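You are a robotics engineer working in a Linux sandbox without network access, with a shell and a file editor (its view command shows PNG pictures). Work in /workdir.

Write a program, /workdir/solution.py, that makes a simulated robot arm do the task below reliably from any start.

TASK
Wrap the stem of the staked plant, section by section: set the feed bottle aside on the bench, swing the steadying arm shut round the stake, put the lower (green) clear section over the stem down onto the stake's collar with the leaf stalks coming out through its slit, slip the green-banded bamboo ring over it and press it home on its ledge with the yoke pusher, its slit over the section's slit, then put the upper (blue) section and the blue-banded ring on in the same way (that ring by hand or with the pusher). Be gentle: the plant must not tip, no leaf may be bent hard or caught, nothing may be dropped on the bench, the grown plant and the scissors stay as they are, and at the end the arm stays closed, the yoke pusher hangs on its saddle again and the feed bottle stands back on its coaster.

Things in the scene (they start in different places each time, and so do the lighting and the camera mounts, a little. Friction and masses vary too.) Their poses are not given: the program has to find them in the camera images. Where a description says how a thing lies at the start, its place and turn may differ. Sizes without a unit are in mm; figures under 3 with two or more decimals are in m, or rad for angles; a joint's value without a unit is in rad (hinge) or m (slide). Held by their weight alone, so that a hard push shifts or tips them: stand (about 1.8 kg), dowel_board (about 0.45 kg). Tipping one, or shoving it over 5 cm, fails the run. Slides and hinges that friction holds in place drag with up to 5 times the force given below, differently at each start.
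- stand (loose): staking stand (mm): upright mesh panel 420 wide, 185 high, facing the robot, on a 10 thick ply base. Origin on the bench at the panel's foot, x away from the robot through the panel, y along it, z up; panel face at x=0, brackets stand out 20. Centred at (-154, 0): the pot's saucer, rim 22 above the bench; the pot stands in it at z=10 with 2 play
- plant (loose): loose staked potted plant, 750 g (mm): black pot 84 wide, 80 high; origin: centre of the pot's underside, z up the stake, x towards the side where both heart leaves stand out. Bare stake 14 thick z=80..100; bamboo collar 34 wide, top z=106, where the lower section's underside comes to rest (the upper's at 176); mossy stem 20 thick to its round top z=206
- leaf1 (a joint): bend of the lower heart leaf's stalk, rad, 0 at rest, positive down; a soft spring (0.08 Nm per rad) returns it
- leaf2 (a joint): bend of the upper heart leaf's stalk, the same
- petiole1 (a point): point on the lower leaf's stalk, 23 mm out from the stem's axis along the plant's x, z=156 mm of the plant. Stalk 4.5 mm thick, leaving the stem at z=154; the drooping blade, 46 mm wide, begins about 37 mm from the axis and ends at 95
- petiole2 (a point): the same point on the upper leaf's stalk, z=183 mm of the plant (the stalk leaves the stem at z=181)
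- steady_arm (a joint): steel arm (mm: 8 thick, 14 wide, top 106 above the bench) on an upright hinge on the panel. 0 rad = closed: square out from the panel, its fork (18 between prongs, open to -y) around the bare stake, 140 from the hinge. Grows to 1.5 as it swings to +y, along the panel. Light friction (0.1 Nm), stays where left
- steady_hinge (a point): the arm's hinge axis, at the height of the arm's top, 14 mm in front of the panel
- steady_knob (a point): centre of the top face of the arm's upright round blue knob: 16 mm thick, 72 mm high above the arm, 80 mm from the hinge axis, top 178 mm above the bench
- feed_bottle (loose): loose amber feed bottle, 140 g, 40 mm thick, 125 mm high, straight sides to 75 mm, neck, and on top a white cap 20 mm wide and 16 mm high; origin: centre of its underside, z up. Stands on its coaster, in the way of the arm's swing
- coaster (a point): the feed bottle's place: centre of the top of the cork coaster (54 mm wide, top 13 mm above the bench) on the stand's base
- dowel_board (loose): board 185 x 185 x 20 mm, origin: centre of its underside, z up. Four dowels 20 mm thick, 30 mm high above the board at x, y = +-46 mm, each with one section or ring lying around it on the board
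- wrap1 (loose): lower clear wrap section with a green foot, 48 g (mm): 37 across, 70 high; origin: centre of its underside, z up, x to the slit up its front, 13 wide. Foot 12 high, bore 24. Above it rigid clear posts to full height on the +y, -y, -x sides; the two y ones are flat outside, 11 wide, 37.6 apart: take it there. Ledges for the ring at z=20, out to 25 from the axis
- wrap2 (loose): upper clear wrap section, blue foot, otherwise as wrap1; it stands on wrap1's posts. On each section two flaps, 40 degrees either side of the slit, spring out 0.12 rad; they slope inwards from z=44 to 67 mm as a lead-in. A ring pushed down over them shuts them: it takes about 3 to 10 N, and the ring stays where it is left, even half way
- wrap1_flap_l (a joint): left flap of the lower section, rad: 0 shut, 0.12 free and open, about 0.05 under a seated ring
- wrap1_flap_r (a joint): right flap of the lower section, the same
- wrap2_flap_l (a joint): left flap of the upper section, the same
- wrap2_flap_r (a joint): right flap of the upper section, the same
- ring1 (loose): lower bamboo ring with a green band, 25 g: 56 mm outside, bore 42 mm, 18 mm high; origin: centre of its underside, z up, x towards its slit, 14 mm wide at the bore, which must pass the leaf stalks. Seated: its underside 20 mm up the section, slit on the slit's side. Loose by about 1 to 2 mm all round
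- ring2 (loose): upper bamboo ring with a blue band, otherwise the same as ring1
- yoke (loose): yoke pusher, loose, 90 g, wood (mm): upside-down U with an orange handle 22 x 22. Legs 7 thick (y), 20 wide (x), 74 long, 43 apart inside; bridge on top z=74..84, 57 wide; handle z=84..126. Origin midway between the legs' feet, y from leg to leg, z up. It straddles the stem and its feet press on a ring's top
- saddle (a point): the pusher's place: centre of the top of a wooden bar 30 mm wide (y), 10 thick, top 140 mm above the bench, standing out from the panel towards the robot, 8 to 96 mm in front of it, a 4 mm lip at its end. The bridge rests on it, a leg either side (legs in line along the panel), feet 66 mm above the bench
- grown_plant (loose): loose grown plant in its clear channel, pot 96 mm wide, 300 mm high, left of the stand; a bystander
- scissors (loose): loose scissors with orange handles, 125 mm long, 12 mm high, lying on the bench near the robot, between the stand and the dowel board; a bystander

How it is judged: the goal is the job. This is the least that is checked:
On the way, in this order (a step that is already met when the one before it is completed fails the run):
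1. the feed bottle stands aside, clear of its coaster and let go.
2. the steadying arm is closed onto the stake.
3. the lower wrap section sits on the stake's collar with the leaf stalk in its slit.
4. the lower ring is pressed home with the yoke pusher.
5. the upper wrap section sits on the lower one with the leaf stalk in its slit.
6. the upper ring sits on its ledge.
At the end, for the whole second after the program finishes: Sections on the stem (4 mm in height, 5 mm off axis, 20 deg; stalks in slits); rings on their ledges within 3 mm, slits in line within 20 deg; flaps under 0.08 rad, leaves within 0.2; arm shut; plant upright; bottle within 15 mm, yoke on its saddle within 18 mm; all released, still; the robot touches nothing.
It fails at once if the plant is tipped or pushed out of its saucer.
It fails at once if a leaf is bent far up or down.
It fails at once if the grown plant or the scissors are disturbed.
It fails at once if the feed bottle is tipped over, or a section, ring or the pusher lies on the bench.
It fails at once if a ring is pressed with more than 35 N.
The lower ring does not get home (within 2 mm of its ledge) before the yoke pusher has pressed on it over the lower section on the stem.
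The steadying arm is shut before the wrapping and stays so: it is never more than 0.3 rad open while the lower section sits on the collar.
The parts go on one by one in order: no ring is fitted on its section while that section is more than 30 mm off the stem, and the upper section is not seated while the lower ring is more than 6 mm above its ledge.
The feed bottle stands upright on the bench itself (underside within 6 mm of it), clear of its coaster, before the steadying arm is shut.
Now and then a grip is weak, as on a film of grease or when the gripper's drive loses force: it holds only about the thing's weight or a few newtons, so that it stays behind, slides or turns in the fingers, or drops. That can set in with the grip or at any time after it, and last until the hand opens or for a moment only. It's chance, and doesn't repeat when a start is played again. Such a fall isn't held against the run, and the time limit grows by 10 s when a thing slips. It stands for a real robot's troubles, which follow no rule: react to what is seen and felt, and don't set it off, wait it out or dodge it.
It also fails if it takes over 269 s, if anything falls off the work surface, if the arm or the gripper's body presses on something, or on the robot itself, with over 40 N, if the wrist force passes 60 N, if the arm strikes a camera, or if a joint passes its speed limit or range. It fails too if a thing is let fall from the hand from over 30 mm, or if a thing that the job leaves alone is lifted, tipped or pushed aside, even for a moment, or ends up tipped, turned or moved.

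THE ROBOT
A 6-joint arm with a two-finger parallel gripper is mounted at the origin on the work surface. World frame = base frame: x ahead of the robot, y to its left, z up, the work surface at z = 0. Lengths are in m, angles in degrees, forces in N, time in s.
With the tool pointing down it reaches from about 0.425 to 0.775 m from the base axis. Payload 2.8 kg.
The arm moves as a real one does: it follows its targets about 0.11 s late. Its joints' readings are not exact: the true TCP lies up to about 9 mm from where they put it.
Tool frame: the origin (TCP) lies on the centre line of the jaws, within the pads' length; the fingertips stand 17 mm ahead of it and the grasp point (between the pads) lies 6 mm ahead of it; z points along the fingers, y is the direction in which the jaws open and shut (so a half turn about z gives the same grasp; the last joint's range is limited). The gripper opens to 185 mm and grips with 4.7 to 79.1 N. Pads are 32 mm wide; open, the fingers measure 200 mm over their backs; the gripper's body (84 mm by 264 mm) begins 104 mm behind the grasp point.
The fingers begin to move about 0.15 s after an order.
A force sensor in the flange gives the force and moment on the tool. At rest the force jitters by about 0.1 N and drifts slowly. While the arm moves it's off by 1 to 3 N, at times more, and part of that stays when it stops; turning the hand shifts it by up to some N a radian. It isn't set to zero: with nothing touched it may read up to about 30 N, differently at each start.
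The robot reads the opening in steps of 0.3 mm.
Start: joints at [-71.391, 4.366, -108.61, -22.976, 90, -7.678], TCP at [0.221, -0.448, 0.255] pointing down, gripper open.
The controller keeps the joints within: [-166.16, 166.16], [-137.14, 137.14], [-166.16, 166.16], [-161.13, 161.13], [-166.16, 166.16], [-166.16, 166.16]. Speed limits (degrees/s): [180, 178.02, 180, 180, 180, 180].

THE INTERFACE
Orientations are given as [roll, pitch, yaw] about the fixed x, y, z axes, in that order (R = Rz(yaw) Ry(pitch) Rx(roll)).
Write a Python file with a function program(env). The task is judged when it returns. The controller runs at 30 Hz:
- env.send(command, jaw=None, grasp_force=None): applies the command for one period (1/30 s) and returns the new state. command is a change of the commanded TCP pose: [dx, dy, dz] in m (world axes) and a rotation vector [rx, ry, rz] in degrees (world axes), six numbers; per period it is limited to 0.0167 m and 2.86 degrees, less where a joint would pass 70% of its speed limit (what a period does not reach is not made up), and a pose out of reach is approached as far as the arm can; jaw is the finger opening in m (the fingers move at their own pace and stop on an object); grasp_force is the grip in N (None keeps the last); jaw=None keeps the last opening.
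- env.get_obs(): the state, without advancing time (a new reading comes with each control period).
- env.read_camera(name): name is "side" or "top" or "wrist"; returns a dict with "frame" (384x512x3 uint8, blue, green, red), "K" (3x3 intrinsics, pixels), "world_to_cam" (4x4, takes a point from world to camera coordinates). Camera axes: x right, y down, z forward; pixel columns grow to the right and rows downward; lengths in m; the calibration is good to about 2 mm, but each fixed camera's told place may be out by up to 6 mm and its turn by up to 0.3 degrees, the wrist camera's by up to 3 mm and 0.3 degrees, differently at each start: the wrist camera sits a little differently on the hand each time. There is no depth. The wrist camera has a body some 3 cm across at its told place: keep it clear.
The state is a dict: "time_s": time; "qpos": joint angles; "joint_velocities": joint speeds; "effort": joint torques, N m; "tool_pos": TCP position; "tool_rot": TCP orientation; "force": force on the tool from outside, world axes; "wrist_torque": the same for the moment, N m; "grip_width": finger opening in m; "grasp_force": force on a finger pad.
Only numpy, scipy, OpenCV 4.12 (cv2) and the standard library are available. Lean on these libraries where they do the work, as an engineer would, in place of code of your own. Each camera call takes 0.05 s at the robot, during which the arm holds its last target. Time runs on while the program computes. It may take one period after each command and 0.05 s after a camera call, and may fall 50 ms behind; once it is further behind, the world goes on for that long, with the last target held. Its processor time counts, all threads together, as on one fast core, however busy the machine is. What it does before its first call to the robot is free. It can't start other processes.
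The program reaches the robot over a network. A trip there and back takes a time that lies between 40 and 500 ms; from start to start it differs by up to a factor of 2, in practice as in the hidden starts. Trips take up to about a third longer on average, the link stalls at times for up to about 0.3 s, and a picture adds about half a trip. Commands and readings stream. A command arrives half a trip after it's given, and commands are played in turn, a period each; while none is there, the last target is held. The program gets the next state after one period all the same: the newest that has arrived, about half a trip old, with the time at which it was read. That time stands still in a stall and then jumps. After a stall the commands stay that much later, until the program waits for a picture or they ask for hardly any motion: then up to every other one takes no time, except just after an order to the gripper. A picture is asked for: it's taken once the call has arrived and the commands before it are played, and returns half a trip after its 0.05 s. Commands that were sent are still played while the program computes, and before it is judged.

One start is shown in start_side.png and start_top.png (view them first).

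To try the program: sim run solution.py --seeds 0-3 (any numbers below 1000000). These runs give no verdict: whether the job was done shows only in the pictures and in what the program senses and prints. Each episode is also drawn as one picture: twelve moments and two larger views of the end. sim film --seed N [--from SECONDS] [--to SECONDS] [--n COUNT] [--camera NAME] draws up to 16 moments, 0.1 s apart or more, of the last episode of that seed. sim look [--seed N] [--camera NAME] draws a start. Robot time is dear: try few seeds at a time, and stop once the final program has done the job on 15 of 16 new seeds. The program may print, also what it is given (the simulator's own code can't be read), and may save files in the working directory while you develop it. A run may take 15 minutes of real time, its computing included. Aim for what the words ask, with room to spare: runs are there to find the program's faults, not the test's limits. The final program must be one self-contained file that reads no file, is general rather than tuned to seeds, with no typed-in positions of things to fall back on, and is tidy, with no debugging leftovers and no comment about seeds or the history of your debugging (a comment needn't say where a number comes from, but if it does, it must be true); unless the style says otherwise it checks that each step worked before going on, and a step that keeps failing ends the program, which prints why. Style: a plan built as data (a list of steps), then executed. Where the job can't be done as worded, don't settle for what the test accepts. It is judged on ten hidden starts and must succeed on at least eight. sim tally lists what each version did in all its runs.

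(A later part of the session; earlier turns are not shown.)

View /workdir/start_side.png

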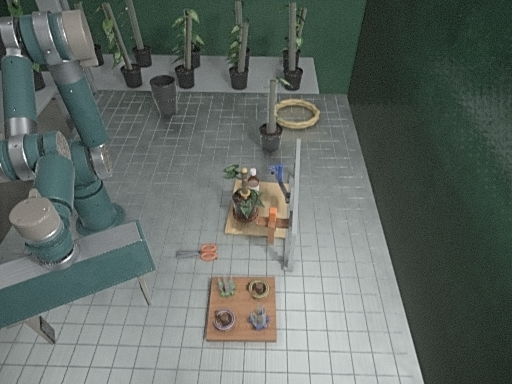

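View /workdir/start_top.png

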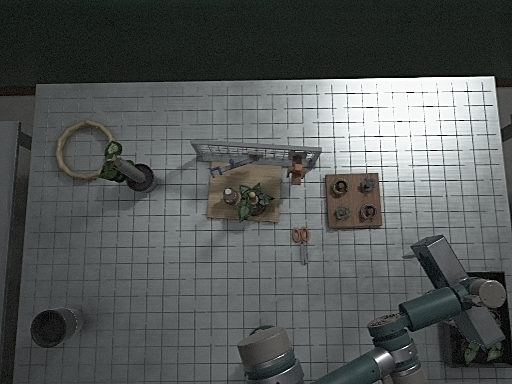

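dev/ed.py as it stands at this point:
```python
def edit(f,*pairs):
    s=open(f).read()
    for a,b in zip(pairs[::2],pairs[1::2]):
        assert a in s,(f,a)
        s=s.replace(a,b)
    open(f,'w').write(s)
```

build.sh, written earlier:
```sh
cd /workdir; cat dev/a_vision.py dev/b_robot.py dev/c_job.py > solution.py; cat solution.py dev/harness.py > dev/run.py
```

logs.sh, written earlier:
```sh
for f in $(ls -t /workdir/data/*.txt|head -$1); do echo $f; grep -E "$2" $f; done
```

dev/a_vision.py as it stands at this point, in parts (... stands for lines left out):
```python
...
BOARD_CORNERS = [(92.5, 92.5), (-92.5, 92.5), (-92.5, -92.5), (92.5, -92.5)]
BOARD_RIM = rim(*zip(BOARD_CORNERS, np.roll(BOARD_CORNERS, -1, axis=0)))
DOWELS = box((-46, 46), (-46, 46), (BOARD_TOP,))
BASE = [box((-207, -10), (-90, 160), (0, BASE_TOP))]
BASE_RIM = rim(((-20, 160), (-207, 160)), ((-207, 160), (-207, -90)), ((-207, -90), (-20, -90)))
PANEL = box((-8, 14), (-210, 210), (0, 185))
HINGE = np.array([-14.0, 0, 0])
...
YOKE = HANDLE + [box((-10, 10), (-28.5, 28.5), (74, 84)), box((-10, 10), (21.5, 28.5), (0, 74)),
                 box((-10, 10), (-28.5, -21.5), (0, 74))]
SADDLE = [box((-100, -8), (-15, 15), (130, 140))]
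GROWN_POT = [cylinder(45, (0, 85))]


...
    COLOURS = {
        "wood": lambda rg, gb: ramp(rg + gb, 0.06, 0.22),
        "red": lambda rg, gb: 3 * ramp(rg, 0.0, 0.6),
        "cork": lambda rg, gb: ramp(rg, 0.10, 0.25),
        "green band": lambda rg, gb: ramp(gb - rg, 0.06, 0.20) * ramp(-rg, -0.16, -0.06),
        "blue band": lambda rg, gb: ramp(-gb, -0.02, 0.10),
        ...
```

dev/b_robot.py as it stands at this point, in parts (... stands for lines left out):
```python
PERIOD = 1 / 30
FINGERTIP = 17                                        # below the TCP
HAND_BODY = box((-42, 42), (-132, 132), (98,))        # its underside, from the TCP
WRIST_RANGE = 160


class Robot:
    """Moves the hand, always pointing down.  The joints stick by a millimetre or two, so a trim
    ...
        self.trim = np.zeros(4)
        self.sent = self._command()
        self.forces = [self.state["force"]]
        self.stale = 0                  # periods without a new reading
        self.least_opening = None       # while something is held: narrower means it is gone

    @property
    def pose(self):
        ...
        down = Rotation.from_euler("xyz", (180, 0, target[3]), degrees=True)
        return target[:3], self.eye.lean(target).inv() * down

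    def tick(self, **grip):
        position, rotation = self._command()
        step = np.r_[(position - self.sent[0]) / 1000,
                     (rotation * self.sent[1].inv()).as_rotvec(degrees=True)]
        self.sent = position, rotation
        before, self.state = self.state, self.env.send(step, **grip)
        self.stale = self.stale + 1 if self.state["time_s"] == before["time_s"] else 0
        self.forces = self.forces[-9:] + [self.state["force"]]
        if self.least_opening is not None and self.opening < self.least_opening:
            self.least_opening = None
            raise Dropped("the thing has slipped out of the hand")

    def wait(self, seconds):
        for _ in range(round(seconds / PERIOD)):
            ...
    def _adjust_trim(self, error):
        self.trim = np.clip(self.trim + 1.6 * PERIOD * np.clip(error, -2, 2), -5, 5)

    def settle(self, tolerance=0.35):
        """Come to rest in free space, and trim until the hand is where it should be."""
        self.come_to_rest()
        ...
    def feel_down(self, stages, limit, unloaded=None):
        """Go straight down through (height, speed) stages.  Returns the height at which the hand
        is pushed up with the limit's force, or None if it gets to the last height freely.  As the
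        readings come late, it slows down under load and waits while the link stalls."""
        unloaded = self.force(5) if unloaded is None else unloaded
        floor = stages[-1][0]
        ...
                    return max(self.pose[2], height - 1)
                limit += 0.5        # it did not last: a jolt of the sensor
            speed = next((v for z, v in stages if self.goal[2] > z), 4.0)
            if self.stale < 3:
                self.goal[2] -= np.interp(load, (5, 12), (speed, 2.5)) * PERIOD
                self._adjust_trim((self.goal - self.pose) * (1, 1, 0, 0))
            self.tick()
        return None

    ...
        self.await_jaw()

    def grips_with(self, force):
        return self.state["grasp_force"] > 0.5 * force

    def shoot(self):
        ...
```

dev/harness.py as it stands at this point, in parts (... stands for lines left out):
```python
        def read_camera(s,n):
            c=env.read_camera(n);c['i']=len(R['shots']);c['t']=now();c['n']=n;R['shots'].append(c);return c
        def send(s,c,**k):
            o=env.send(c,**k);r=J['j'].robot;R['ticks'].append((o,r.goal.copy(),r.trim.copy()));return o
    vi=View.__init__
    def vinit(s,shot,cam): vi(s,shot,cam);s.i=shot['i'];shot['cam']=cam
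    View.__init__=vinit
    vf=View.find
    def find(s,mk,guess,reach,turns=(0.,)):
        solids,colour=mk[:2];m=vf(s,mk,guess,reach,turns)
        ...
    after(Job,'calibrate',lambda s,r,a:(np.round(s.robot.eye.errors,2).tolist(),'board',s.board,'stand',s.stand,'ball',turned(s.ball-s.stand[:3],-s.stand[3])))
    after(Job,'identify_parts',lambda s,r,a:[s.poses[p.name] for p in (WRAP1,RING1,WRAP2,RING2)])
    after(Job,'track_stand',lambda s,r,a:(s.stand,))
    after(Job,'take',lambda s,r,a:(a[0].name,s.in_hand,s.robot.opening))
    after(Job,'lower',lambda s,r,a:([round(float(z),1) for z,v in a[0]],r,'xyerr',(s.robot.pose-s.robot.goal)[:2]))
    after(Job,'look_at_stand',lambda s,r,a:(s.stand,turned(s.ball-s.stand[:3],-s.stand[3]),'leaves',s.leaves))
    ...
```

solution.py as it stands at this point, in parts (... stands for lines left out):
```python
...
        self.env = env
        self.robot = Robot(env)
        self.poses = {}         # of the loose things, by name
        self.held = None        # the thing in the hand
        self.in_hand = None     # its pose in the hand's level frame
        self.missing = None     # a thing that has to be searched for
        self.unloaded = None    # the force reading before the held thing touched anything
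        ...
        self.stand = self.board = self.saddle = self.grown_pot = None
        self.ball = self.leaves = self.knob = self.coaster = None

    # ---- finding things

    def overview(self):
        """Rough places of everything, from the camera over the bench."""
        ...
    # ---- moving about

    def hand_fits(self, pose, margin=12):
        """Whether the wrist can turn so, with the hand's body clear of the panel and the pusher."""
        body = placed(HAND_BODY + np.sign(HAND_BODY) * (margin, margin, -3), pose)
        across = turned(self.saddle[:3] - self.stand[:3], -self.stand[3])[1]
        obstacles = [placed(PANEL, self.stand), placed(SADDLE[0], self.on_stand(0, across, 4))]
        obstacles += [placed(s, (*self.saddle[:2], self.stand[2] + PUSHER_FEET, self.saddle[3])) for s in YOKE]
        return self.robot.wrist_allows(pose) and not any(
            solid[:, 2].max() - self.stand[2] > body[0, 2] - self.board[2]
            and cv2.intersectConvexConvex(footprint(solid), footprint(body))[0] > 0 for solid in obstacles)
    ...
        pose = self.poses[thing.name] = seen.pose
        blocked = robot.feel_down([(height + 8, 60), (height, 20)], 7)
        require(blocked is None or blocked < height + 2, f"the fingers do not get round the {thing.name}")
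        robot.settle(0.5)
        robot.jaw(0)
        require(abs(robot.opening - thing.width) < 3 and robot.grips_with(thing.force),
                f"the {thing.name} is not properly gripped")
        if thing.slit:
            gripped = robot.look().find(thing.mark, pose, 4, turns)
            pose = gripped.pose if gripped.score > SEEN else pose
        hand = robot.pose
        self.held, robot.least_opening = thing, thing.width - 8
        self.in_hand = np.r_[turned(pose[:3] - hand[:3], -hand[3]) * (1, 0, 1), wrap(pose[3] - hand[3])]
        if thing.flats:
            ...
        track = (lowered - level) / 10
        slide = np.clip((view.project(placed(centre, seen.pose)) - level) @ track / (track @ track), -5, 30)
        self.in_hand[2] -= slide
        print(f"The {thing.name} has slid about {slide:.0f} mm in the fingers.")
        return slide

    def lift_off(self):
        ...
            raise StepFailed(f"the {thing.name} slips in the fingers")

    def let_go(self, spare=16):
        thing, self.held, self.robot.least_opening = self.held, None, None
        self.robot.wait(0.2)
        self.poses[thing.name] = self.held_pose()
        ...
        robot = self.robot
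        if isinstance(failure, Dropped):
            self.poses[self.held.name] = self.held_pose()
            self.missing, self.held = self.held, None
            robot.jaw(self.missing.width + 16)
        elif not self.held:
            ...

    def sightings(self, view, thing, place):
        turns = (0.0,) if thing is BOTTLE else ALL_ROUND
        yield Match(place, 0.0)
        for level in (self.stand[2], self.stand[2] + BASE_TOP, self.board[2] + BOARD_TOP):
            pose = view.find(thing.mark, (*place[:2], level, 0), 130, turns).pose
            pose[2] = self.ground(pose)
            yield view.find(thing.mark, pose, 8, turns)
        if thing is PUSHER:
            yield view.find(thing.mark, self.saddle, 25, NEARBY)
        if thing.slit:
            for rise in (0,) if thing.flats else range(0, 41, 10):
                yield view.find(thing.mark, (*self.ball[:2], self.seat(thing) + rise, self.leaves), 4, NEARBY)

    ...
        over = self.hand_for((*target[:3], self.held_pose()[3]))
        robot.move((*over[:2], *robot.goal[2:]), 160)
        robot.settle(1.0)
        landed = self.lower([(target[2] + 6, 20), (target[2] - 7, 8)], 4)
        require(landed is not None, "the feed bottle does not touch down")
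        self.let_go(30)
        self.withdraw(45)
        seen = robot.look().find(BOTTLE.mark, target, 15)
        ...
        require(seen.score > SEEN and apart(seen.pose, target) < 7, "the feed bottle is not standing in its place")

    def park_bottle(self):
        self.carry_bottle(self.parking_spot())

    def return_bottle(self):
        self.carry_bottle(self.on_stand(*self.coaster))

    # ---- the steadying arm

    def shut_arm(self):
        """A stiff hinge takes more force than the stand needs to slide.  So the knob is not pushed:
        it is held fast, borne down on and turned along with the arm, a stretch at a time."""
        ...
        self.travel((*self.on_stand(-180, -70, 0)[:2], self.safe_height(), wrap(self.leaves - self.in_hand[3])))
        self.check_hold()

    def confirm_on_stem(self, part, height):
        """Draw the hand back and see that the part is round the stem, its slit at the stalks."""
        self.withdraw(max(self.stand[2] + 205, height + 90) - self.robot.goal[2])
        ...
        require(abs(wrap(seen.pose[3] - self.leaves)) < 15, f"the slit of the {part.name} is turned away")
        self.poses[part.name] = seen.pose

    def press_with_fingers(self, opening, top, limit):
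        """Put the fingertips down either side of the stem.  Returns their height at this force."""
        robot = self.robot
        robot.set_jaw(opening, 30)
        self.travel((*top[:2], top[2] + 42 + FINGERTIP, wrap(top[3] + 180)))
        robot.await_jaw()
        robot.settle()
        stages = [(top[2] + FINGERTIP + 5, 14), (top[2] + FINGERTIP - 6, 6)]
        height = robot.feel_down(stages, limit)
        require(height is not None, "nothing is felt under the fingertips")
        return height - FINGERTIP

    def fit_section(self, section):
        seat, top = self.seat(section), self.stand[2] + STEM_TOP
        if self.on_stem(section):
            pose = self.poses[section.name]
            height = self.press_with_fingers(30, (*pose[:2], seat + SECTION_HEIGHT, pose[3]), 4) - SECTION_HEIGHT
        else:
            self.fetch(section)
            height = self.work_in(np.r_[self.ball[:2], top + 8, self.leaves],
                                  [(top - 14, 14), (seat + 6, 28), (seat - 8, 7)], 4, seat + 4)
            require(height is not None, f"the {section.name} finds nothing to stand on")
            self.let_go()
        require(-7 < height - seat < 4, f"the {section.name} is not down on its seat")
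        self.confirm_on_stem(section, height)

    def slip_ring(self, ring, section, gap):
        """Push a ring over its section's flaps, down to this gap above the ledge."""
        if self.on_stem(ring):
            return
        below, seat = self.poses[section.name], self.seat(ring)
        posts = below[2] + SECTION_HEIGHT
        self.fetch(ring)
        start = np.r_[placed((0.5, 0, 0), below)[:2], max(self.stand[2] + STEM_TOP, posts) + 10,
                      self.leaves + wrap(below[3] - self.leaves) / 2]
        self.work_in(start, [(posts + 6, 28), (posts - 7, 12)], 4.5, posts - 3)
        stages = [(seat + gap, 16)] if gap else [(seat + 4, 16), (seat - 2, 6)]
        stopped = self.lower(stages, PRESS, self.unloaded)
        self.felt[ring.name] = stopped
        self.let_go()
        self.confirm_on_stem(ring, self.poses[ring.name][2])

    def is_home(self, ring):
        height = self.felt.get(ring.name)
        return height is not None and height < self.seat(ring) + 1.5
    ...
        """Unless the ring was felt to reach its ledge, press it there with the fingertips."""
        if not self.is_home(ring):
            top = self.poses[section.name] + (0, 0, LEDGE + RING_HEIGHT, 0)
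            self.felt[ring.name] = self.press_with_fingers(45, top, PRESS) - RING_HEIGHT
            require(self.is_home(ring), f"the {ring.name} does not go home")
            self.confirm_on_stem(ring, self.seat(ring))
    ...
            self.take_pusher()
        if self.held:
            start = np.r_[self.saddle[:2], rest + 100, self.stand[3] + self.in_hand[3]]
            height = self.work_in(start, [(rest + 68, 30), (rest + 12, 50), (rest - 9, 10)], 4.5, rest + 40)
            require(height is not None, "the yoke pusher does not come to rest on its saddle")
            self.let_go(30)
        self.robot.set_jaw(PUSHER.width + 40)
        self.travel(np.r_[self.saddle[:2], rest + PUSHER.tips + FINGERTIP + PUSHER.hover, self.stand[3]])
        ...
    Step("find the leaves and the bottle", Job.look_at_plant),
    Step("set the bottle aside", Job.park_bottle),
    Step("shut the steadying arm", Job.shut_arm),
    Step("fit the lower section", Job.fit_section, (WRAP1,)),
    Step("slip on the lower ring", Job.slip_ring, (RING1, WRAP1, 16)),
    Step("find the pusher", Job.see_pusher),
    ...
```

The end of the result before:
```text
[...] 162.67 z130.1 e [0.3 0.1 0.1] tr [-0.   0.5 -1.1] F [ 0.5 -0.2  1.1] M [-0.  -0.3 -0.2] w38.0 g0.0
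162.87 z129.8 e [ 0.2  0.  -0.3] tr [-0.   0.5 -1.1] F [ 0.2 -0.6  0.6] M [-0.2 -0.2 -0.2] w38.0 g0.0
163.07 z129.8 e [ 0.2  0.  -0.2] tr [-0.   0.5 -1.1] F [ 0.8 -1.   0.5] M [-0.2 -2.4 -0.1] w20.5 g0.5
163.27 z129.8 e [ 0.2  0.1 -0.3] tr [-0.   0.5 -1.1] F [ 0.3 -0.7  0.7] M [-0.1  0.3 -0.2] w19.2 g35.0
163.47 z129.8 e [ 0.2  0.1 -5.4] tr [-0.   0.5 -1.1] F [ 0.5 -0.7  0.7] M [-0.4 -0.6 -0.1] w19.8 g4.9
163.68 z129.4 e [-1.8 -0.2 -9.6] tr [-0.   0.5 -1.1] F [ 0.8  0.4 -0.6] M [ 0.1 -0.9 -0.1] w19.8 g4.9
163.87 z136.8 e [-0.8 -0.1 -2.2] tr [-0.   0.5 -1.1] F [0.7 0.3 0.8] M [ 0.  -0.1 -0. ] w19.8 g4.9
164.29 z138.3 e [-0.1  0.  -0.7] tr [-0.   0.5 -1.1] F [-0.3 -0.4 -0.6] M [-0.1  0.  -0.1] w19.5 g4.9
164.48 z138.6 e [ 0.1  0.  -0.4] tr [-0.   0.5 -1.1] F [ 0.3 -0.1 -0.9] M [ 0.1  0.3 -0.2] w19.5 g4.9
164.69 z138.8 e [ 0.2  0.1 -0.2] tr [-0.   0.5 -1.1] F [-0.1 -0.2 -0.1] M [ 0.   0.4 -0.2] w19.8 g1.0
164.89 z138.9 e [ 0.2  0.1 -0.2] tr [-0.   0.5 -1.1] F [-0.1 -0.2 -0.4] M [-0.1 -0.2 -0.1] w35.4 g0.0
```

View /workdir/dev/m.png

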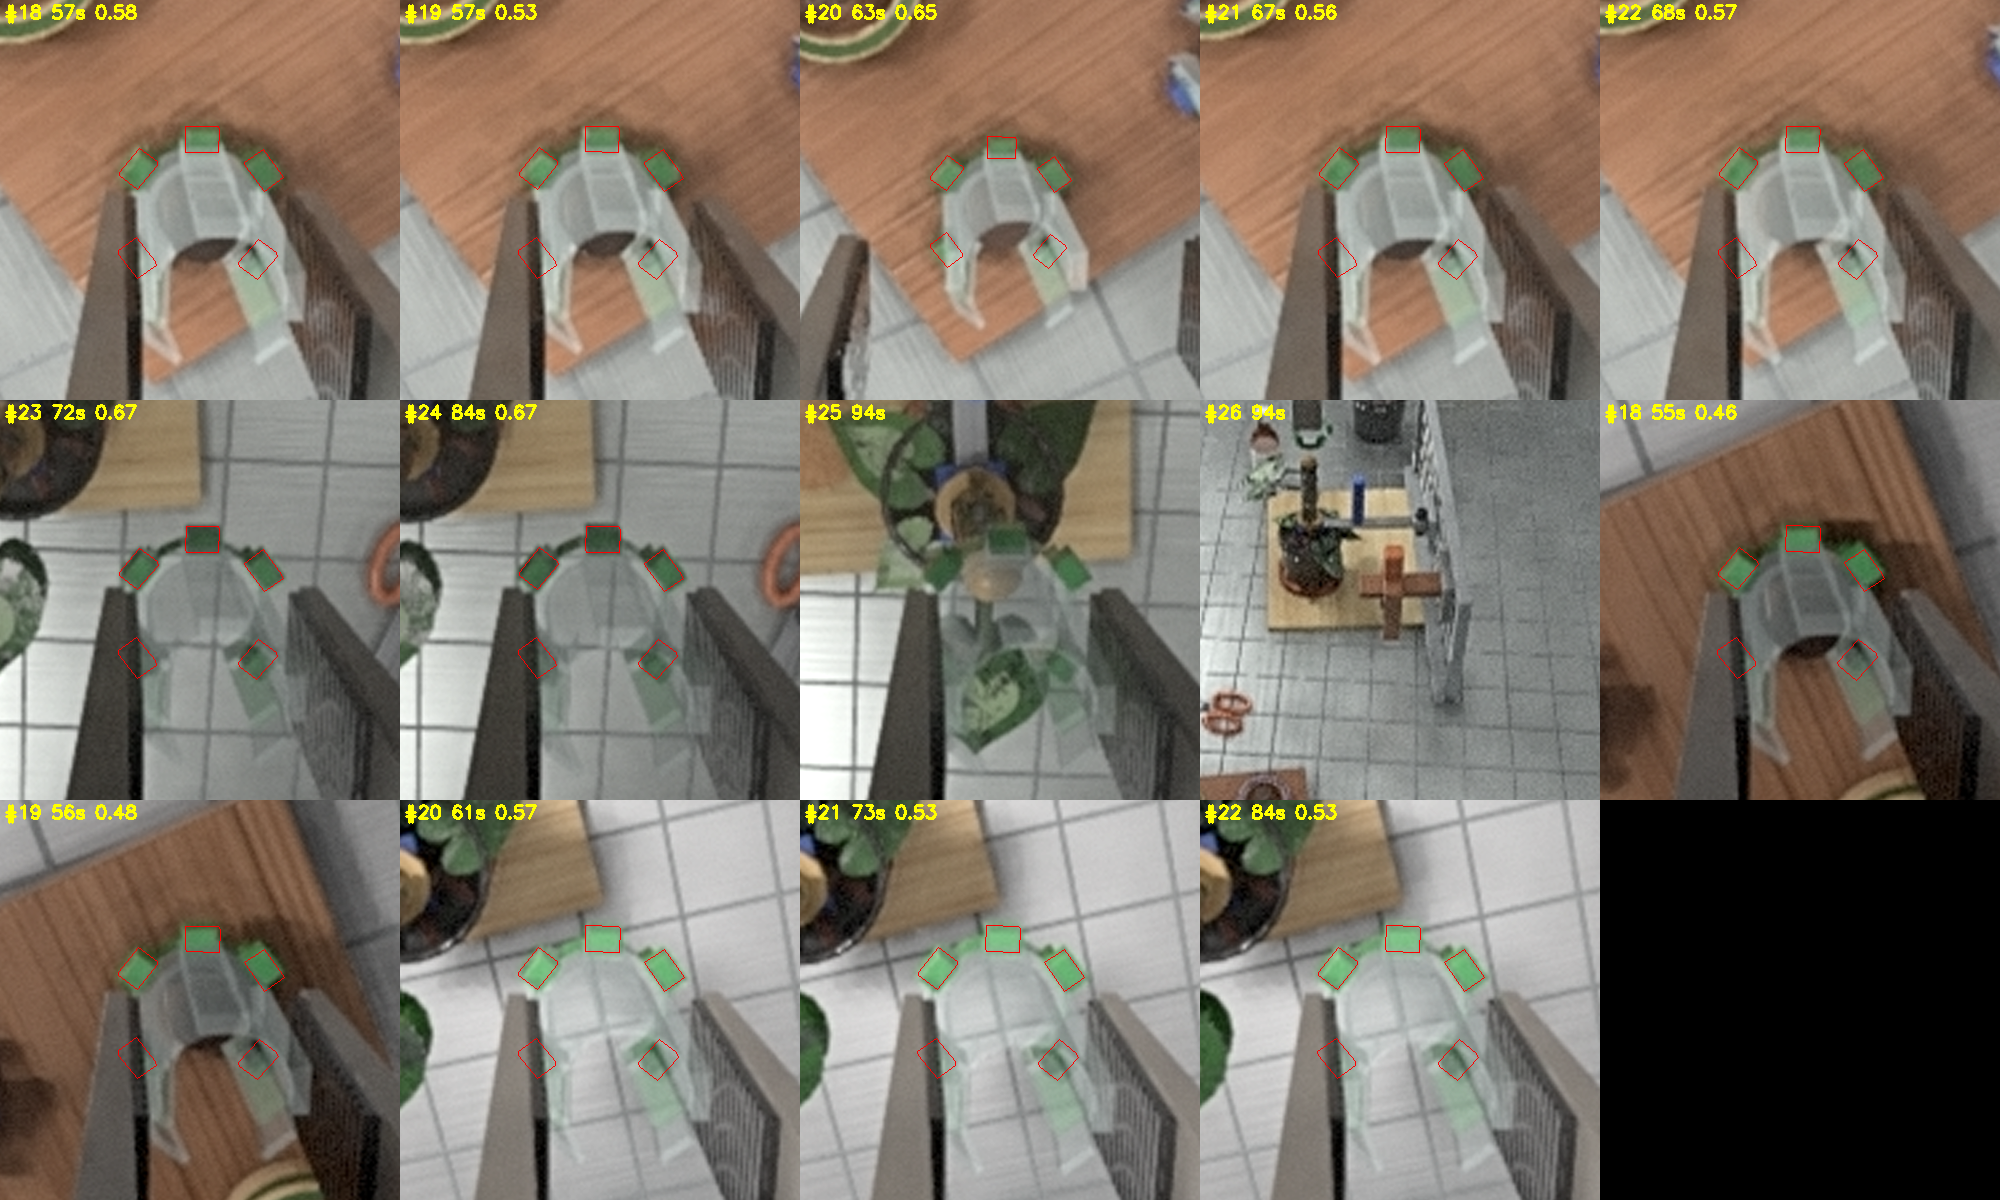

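```bash
cd /workdir; python3 - <<'E'
import sys;sys.path.insert(0,'dev')
from ed import edit
edit('dev/a_vision.py','(-207, -10), (-90','(-212, -10), (-90','(-207, 160)','(-212, 160)','(-207, -90)','(-212, -90)',
'"cork": lambda rg, gb: ramp(rg, 0.10, 0.25)','"cork": lambda rg, gb: 2 * ramp(rg, 0.10, 0.32)')
edit('dev/b_robot.py','''        before, self.state = self.state, self.env.send(step, **grip)
        self.stale = self.stale + 1 if self.state["time_s"] == before["time_s"] else 0
''','''        if self.load and not self.grips_with(self.load.force):
            grip.setdefault("grasp_force", 2 * self.load.force)
        self.state = self.env.send(step, **grip)
''','''        self.stale = 0                  # periods without a new reading
        self.least_opening = None       # while something is held: narrower means it is gone
''','''        self.load = None        # the thing in the hand
''','''        if self.least_opening is not None and self.opening < self.least_opening:
            self.least_opening = None
            raise Dropped("the thing has slipped out of the hand")
''','''        if self.load and self.opening < self.load.width - 8:
            raise Dropped(f"the {self.load.name} has slipped out of the hand")
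''','''    def tick(self, **grip):
''','''    def tick(self, **grip):
        """One control period.  A grip that fades is tightened; one that is lost ends the step."""
''',
'it slows down under load and waits while the link stalls','it creeps under load and when they fall far behind',
'''            if self.stale < 3:
                self.goal[2] -= np.interp(load, (5, 12), (speed, 2.5)) * PERIOD
                self._adjust_trim((self.goal - self.pose) * (1, 1, 0, 0))
''','''            if self.pose[2] - self.goal[2] > 2 + 0.3 * speed:
                speed = CREEP
            self.goal[2] -= np.interp(load, (5, 12), (speed, CREEP)) * PERIOD
            self._adjust_trim((self.goal - self.pose) * (1, 1, 0, 0))
''','WRIST_RANGE = 160\n','WRIST_RANGE = 160\nCREEP = 2.5                                           # mm/s\n','> 0.5 * force','> 0.7 * force','tolerance=0.35','tolerance=0.6')
edit('dev/c_job.py','''        self.held = None        # the thing in the hand
        self.in_hand = None     # its pose in''','''        self.in_hand = None     # the held thing's pose in''',
'''    # ---- finding things
''','''    @property
    def held(self):
        return self.robot.load

    # ---- finding things
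''','self.held, robot.least_opening = thing, thing.width - 8','robot.load = thing','thing, self.held, self.robot.least_opening = self.held, None, None','thing, self.robot.load = self.held, None','self.missing, self.held = self.held, None','self.missing, robot.load = self.held, None','robot.settle(0.5)','robot.settle(0.9)',
'''        landed = self.lower([(target[2] + 6, 20), (target[2] - 7, 8)], 4)
        require(landed is not None, "the feed bottle does not touch down")
''','''        self.lower([(target[2] + 6, 20), (target[2] - 5, 8)], 4)
''',
'''        self.carry_bottle(self.parking_spot())
''','''        self.carry_bottle(self.parking_spot())

    def find_coaster(self):
        """The bottle did not stand in the coaster's middle; now the coaster itself can be seen."""
        seen = self.look_at_stand().find(Mark([COASTER], "cork"), self.on_stand(*self.coaster), 12)
        require(seen.score > 0.15, "the coaster is not to be seen")
        self.coaster = turned(seen.pose[:3] - self.stand[:3], -self.stand[3])
''','''    Step("fit the lower section",''','''    Step("find the coaster", Job.find_coaster),
    Step("fit the lower section",''',
'''            height = self.work_in(start, [(rest + 68, 30), (rest + 12, 50), (rest - 9, 10)], 4.5, rest + 40)
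            require(height is not None, "the yoke pusher does not come to rest on its saddle")
''','''            self.work_in(start, [(rest + 68, 30), (rest + 10, 50), (rest - 9, 10)], 4.5, rest + 40)
''',
'''        if thing.slit:
            for rise in (0,) if thing.flats else range(0, 41, 10):
                yield view.find(thing.mark, (*self.ball[:2], self.seat(thing) + rise, self.leaves), 4, NEARBY)
''','''        if thing.slit:
            yield self.see_on_stem(view, thing, self.seat(thing))
''','''        yield Match(place, 0.0)
''','',
'''        return self.robot.wrist_allows(pose) and''','''        if self.leaves is not None:
            obstacles += [placed(s, (*self.ball[:2], self.stand[2], self.leaves)) for s in PLANT]
            obstacles += [placed(STEADY_ARM[0], self.on_stand(*HINGE)), placed(CAP[0], self.poses[BOTTLE.name])]
        return self.robot.wrist_allows(pose) and''','clear of the panel and the pusher','clear of all tall things',
'''        print(f"The {thing.name} has slid about {slide:.0f} mm in the fingers.")
''','''        if slide > 3:
            print(f"The {thing.name} has slid about {slide:.0f} mm in the fingers.")
''')
edit('dev/a_vision.py','GROWN_POT =','PLANT = [cylinder(28, (0, 216)), box((0, 95), (-23, 23), (150, 200))]\nGROWN_POT =')
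s=open('dev/c_job.py').read()
a=s.index('    def confirm_on_stem');b=s.index('    def press_with_fingers')
s=s[:a]+'''    def see_on_stem(self, view, part, lowest):
        """A section can only be on its seat; a ring stays at any height on the flaps."""
        return best(view.find(part.mark, (*self.ball[:2], lowest + rise, self.leaves), 3, NEARBY)
                    for rise in ((0,) if part.flats else range(0, 43, 7)))

    def confirm_on_stem(self, part, lowest):
        """Draw the hand back and see that the part is round the stem, its slit at the stalks."""
        self.withdraw(lowest + 92 - self.robot.goal[2])
        self.robot.jaw(90)
        seen = self.see_on_stem(self.robot.look(), part, lowest)
        if seen.score < SEEN:
            self.missing = part
            raise StepFailed(f"the {part.name} is not to be seen on the stem")
        require(abs(wrap(seen.pose[3] - self.leaves)) < 14, f"the slit of the {part.name} is turned away")
        self.poses[part.name] = seen.pose

'''+s[b:]
a=s.index('    def fit_section');b=s.index('    def is_home')
s=s[:a]+'''    def fit_section(self, section):
        seat, top, height = self.seat(section), self.stand[2] + STEM_TOP, None
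        if not self.on_stem(section):
            self.fetch(section)
            height = self.work_in(np.r_[self.ball[:2], top + 8, self.leaves],
                                  [(top - 14, 14), (seat + 5, 28), (seat - 7, 7)], 4, seat + 4)
            self.let_go()
        if height is None:      # it slid in the fingers, so its seat was not felt: feel for its top
            self.confirm_on_stem(section, seat)
            posts = self.poses[section.name] + (0, 0, SECTION_HEIGHT, 0)
            height = self.press_with_fingers(28, posts, 12, 4) - SECTION_HEIGHT
        require(-7 < height - seat < 4, f"the {section.name} is not down on its seat")
        self.confirm_on_stem(section, height)

    def slip_ring(self, ring, section, gap):
        """Push a ring over its section's flaps, down to this gap above the ledge."""
        below, seat = self.poses[section.name], self.seat(ring)
        if not self.on_stem(ring):
            self.fetch(ring)
            posts = below[2] + SECTION_HEIGHT
            start = np.r_[placed((0.5, 0, 0), below)[:2], max(self.stand[2] + STEM_TOP, posts) + 10,
                          self.leaves + wrap(below[3] - self.leaves) / 2]
            self.work_in(start, [(posts + 6, 28), (posts - 7, 12)], 4.5, posts - 3)
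            stages = [(seat + gap, 16)] if gap else [(seat + 4, 16), (seat - 2, 6)]
            self.felt[ring.name] = self.lower(stages, PRESS, self.unloaded)
            self.let_go()
        self.confirm_on_stem(ring, seat)

'''+s[b:]
open('dev/c_job.py','w').write(s)
edit('dev/c_job.py','opening, top, limit)','opening, top, above, limit)','top[2] + 42 + FINGERTIP','top[2] + above + FINGERTIP','(45, top, PRESS)','(45, top, 45, PRESS)',
'''        robot.set_jaw(opening, 30)
        self.travel((*top[:2], top[2] + above + FINGERTIP, wrap(top[3] + 180)))
        robot.await_jaw()
''','''        self.travel((*top[:2], top[2] + above + FINGERTIP, wrap(top[3] + 180)))
        robot.jaw(opening, 40)
''','FINGERTIP + 5, 14), (top[2] + FINGERTIP - 6, 6)','FINGERTIP + 5, 12), (top[2] + FINGERTIP - 8, 6)')
edit('dev/harness.py',"R['ticks'].append((o,r.goal.copy(),r.trim.copy()));return o","""R['ticks'].append((o,r.goal.copy(),r.trim.copy()))
            w=bool(r.load) and abs(o['grasp_force']/r.load.force-1)>.2
            if w and abs(o['grasp_force']-J.get('g',0))>2: log('   GRIP',r.load.name,float(o['grasp_force']),'z',float(o['tool_pos'][2]*1e3))
            if not w or abs(o['grasp_force']-J.get('g',0))>2: J['g']=o['grasp_force']
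            return o""","    after(Job,'take'","    after(Job,'press_with_fingers',lambda s,r,a:(a[1],r))\n    after(Job,'turn_on_spot',lambda s,r,a:(s.poses[a[0].name],))\n    after(Job,'take'")
E
sh dev/build.sh; time sim run dev/run.py --seeds 1,3,13,15,20,31,59,17; sh dev/logs.sh 8 'calib|look_at|knob|FAIL|GRIP|cork|fingers|turn_on'
```

```text
seed 1: ran (181.14 s, 1.33 s of it while the program computed)
  peaks (forces smoothed over 0.04 s; joint_speed as a share of its limit): {'wrist_N': 27.8, 'joint_speed': 0.54}
  printed:
    The stem is wrapped.
    tag 222154_4 t 179.3333 wall 733
seed 3: ran (180.37 s, 1.14 s of it while the program computed)
  peaks (forces smoothed over 0.04 s; joint_speed as a share of its limit): {'wrist_N': 27.42, 'joint_speed': 0.52}
  printed:
    The lower section has slid about 7 mm in the fingers.
    Attempt 1 to fit the lower section: the lower section slips in the fingers.
    The stem is wrapped.
    tag 222156_581 t 178.625 wall 735
seed 13: ran (183.59 s, 1.23 s of it while the program computed)
  peaks (forces smoothed over 0.04 s; joint_speed as a share of its limit): {'wrist_N': 28.14, 'joint_speed': 0.58}
  printed:
    Attempt 1 to set the bottle aside: the feed bottle is not where it was.
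    The lower ring has slid about 5 mm in the fingers.
    The upper ring has slid about 6 mm in the fingers.
    The stem is wrapped.
    tag 222147_163 t 181.6583 wall 726
seed 15: ran (73.46 s, 1.15 s of it while the program computed)
  peaks (forces smoothed over 0.04 s; joint_speed as a share of its limit): {'wrist_N': 25.68, 'joint_speed': 0.42}
  printed:
    Attempt 1 to survey with the wrist camera: the stem's top is not to be seen.
    Attempt 2 to survey with the wrist camera: the stem's top is not to be seen.
    Attempt 1 to find the leaves and the bottle: the feed bottle is not to be seen.
    Attempt 2 to find the leaves and the bottle: the feed bottle is not to be seen.
    Attempt 3 to find the leaves and the bottle: the feed bottle is not to be seen.
    Stopped: could not find the leaves and the bottle.
    tag 221672_277 t 71.8 wall 249
seed 20: ran (67.25 s, 1.46 s of it while the program computed)
  peaks (forces smoothed over 0.04 s; joint_speed as a share of its limit): {'wrist_N': 14.11, 'joint_speed': 0.42}
  printed:
    Attempt 1 to survey with the wrist camera: the upper ring is not on the dowel board.
    Attempt 2 to survey with the wrist camera: the upper ring is not on the dowel board.
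    Attempt 3 to survey with the wrist camera: the upper ring is not on the dowel board.
    Stopped: could not survey with the wrist camera.
    tag 221861_165 t 65.5667 wall 186
seed 31: ran (178.62 s, 1.13 s of it while the program computed)
  peaks (forces smoothed over 0.04 s; joint_speed as a share of its limit): {'wrist_N': 27.72, 'joint_speed': 0.57}
  printed:
    The lower ring has slid about 3 mm in the fingers.
    The stem is wrapped.
    tag 222472_326 t 176.8583 wall 604
seed 59: ran (168.62 s, 1.18 s of it while the program computed)
  peaks (forces smoothed over 0.04 s; joint_speed as a share of its limit): {'wrist_N': 29.04, 'joint_speed': 0.49}
  printed:
    The stem is wrapped.
    tag 222670_231 t 166.9 wall 509
seed 17: ran (166.21 s, 0.98 s of it while the program computed)
  peaks (forces smoothed over 0.04 s; joint_speed as a share of its limit): {'wrist_N': 27.25, 'joint_speed': 0.53}
  printed:
    The stem is wrapped.
    tag 222658_454 t 164.4917 wall 490
seed 1 drawn, picture: /workdir/pics/film_21_1.png
seed 3 drawn, picture: /workdir/pics/film_21_3.png
seed 13 drawn, picture: /workdir/pics/film_21_13.png
seed 15 drawn, picture: /workdir/pics/film_21_15.png
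seed 17 drawn, picture: /workdir/pics/film_21_17.png
seed 20 drawn, picture: /workdir/pics/film_21_20.png
seed 31 drawn, picture: /workdir/pics/film_21_31.png
seed 59 drawn, picture: /workdir/pics/film_21_59.png
8 run
/workdir/data/run_222670_231.txt
  19.9    calibrate [-1.41, -1.49, -2.16, 0.03, 0.3, -0.66, -0.24, 0.79] board [ 478.3 -241.7    5.6  -16.8] stand [716.2  18.3   8.5  -1.8] ball [-154.    -0.2  206. ]
  19.9    find_knob [-46.   73.9   0. ] 80.52 swing 66.57
  48.0    look_at_stand [716.3  18.4   8.5  -1.7] [-154.   -0.  206.] leaves 202.80
  48.0    find_knob [-93.8   0.8   0. ] 79.77 swing 0.59
  48.5    look_at_stand [716.4  18.3   8.5  -1.8] [-154.2   -0.1  206. ] leaves 202.69
  48.5    find #17 cork [584.3 102.9  21.5  -1.8] d [-0.9 -5.3 -0.   0. ] 0.71
 115.1    look_at_stand [716.6  18.4   8.5  -1.7] [-154.3   -0.2  206. ] leaves 202.78
/workdir/data/run_222658_454.txt
  19.3    calibrate [-1.46, -1.31, -0.2, -0.12, 0.06, -0.87, -0.05, 0.91] board [ 416.9 -351.3    5.7  -31.9] stand [685.7 -80.2   8.4  -2. ] ball [-153.5   -1.4  206. ]
  19.3    find_knob [-51.8  70.8   0. ] 80.29 swing 61.92
  45.9    look_at_stand [686.8 -79.9   8.4  -1.8] [-153.9   -0.6  206. ] leaves 183.25
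  45.9    find_knob [-93.7  -0.    0. ] 79.68 swing -0.01
  46.5    look_at_stand [686.8 -79.9   8.4  -1.8] [-153.5   -0.6  206. ] leaves 183.22
  46.5    find #17 cork [553.6   3.8  21.4  -1.8] d [-5.4 -2.6 -0.   0. ] 0.77
 113.6    look_at_stand [686.7 -79.7   8.4  -1.7] [-153.5   -0.9  206. ] leaves 183.29
/workdir/data/run_222472_326.txt
  20.1    calibrate [-1.13, -4.24, -2.05, -0.1, 0.03, -0.88, -0.13, 0.84] board [ 459.6 -384.     6.3   -9.9] stand [605.7 -75.1   8.2  -0.5] ball [-153.4   -0.7  206. ]
  20.1    find_knob [-45.4  73.9   0. ] 80.30 swing 67.00
  47.8    look_at_stand [605.5 -75.2   8.2  -0.5] [-153.4   -0.4  206. ] leaves 162.91
  47.8    find_knob [-94.6  -0.   -0. ] 80.55 swing -0.02
  48.5    look_at_stand [605.6 -75.2   8.2  -0.5] [-153.5   -0.3  206. ] leaves 162.91
  48.5    find #17 cork [470.9   7.6  21.2  -0.5] d [ 1.  -6.8  0.   0. ] 0.45
  79.2    GRIP lower ring 6.25 z 54.79
  79.2    GRIP lower ring 2.20 z 55.66
  79.3    GRIP lower ring 30.00 z 58.95
 117.3    look_at_stand [605.8 -75.    8.2  -0.5] [-153.7   -0.4  206. ] leaves 162.95
 125.4    turn_on_spot [ 513.  -345.7   26.3  199.4]
/workdir/data/run_222156_581.txt
  20.8    calibrate [-0.37, -2.36, -0.83, 0.02, 0.28, -0.64, -0.17, 0.81] board [ 584.8 -294.6    6.8    4.6] stand [630.6 108.7   8.1   1. ] ball [-153.7    0.   206. ]
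  20.8    find_knob [-44.6  74.4   0. ] 80.49 swing 67.65
  27.9    GRIP feed bottle 16.59 z 154.92
  27.9    GRIP feed bottle 13.85 z 154.96
  28.0    GRIP feed bottle 70.08 z 154.96
  47.7    look_at_stand [630.9 108.7   8.1   1. ] [-154.3    0.3  206. ] leaves 163.84
  47.7    find_knob [-94.   -0.2   0. ] 80.03 swing -0.14
  48.3    look_at_stand [630.6 108.8   8.1   1. ] [-153.9    0.3  206. ] leaves 163.87
  48.3    find #17 cork [493.4 186.9  21.1   1. ] d [ 7.2 -7.  -0.   0. ] 0.63
  57.3 FAILED the lower section slips in the fingers
 127.0    look_at_stand [631.  108.5   8.1   0.9] [-154.3    0.4  206. ] leaves 163.76
/workdir/data/run_222154_4.txt
  20.5    calibrate [1.26, 0.08, -1.48, -0.04, 0.19, -0.61, -0.04, 0.98] board [ 421.4 -324.8    5.5    9.3] stand [635.2  96.4   8.1   6.1] ball [-153.1   -0.4  206. ]
  20.5    find_knob [-47.9  72.7   0. ] 80.21 swing 65.00
  48.8    look_at_stand [635.4  96.4   8.1   6.1] [-153.6   -0.6  206. ] leaves 182.00
  48.8    find_knob [-94.1  -0.3   0. ] 80.07 swing -0.19
  49.4    look_at_stand [635.4  96.5   8.1   6.2] [-153.6   -0.4  206. ] leaves 182.11
  49.4    find #17 cork [492.2 161.3  21.1   6.2] d [ 5.1 -6.2 -0.   0. ] 0.63
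  77.4    press_with_fingers [482.9  81.7 194.1 180.5] 191.41
 125.1    look_at_stand [635.2  96.8   8.1   6.2] [-153.5   -0.8  206. ] leaves 182.15
/workdir/data/run_222147_163.txt
  20.7    calibrate [0.65, -3.3, -0.39, -0.27, 0.05, -0.83, -0.04, 0.96] board [ 459.8 -228.8    5.4   20.5] stand [656.7  25.3   7.8  -3.3] ball [-153.4    0.2  206. ]
  20.7    find_knob [-45.2  73.9  -0. ] 80.22 swing 67.10
  24.2 FAILED the feed bottle is not where it was
  57.0    look_at_stand [656.6  25.3   7.8  -3.2] [-153.8    0.6  206. ] leaves 151.98
  57.0    find_knob [-92.6  -0.6  -0. ] 78.63 swing -0.43
  57.6    look_at_stand [656.3  25.2   7.8  -3.3] [-153.4    0.6  206. ] leaves 151.93
  57.6    find #19 cork [525.9 115.1  20.8  -3.3] d [ 4.5 -0.1  0.   0. ] 0.50
  87.7    GRIP lower ring 6.26 z 242.86
  87.7    GRIP lower ring 2.78 z 247.98
  87.8    GRIP lower ring 30.03 z 257.50
 128.6    look_at_stand [656.5  25.2   7.8  -3.3] [-153.3    0.3  206. ] leaves 151.89
 155.9    GRIP upper ring 6.25 z 66.23
 156.0    GRIP upper ring 1.72 z 69.34
 156.1    GRIP upper ring 30.00 z 73.17
/workdir/data/run_221861_165.txt
  20.4    calibrate [-0.18, -1.88, -1.09, 0.06, 0.18, -0.65, -0.36, 0.9] board [ 501.6 -311.1    6.2   -9.6] stand [645.8  47.4   8.4   0.2] ball [-153.4   -0.   206. ]
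  20.4 FAILED the upper ring is not on the dowel board
  42.7    calibrate [0.11, -1.82, -0.98, 0.01, 0.18, -0.68, -0.35, 0.86] board [ 502.5 -311.8    6.1   -9.5] stand [646.1  47.6   8.2   0.2] ball [-153.7   -0.   206. ]
  42.7 FAILED the upper ring is not on the dowel board
  64.4    calibrate [-0.02, -2.02, -1.06, 0.03, 0.21, -0.71, -0.24, 0.96] board [ 503.5 -312.3    6.1   -9.4] stand [645.5  48.1   8.2   0.3] ball [-153.3   -0.4  206. ]
  64.4 FAILED the upper ring is not on the dowel board
/workdir/data/run_221672_277.txt
  21.2 FAILED the stem's top is not to be seen
  44.2 FAILED the stem's top is not to be seen
  67.1    calibrate [-0.63, 0.79, -0.5, 0.14, 0.23, -0.84, -0.11, 0.73] board [ 426.5 -299.     5.4    8.5] stand [648.9 181.6   8.3  -6.2] ball [-153.4   -1.1  206. ]
  67.1    find_knob [-45.4  73.3   0. ] 79.74 swing 66.85
  68.9 FAILED the feed bottle is not to be seen
  70.0 FAILED the feed bottle is not to be seen
  71.1 FAILED the feed bottle is not to be seen

real	21m26.110s
user	0m0.091s
sys	0m0.024s
```

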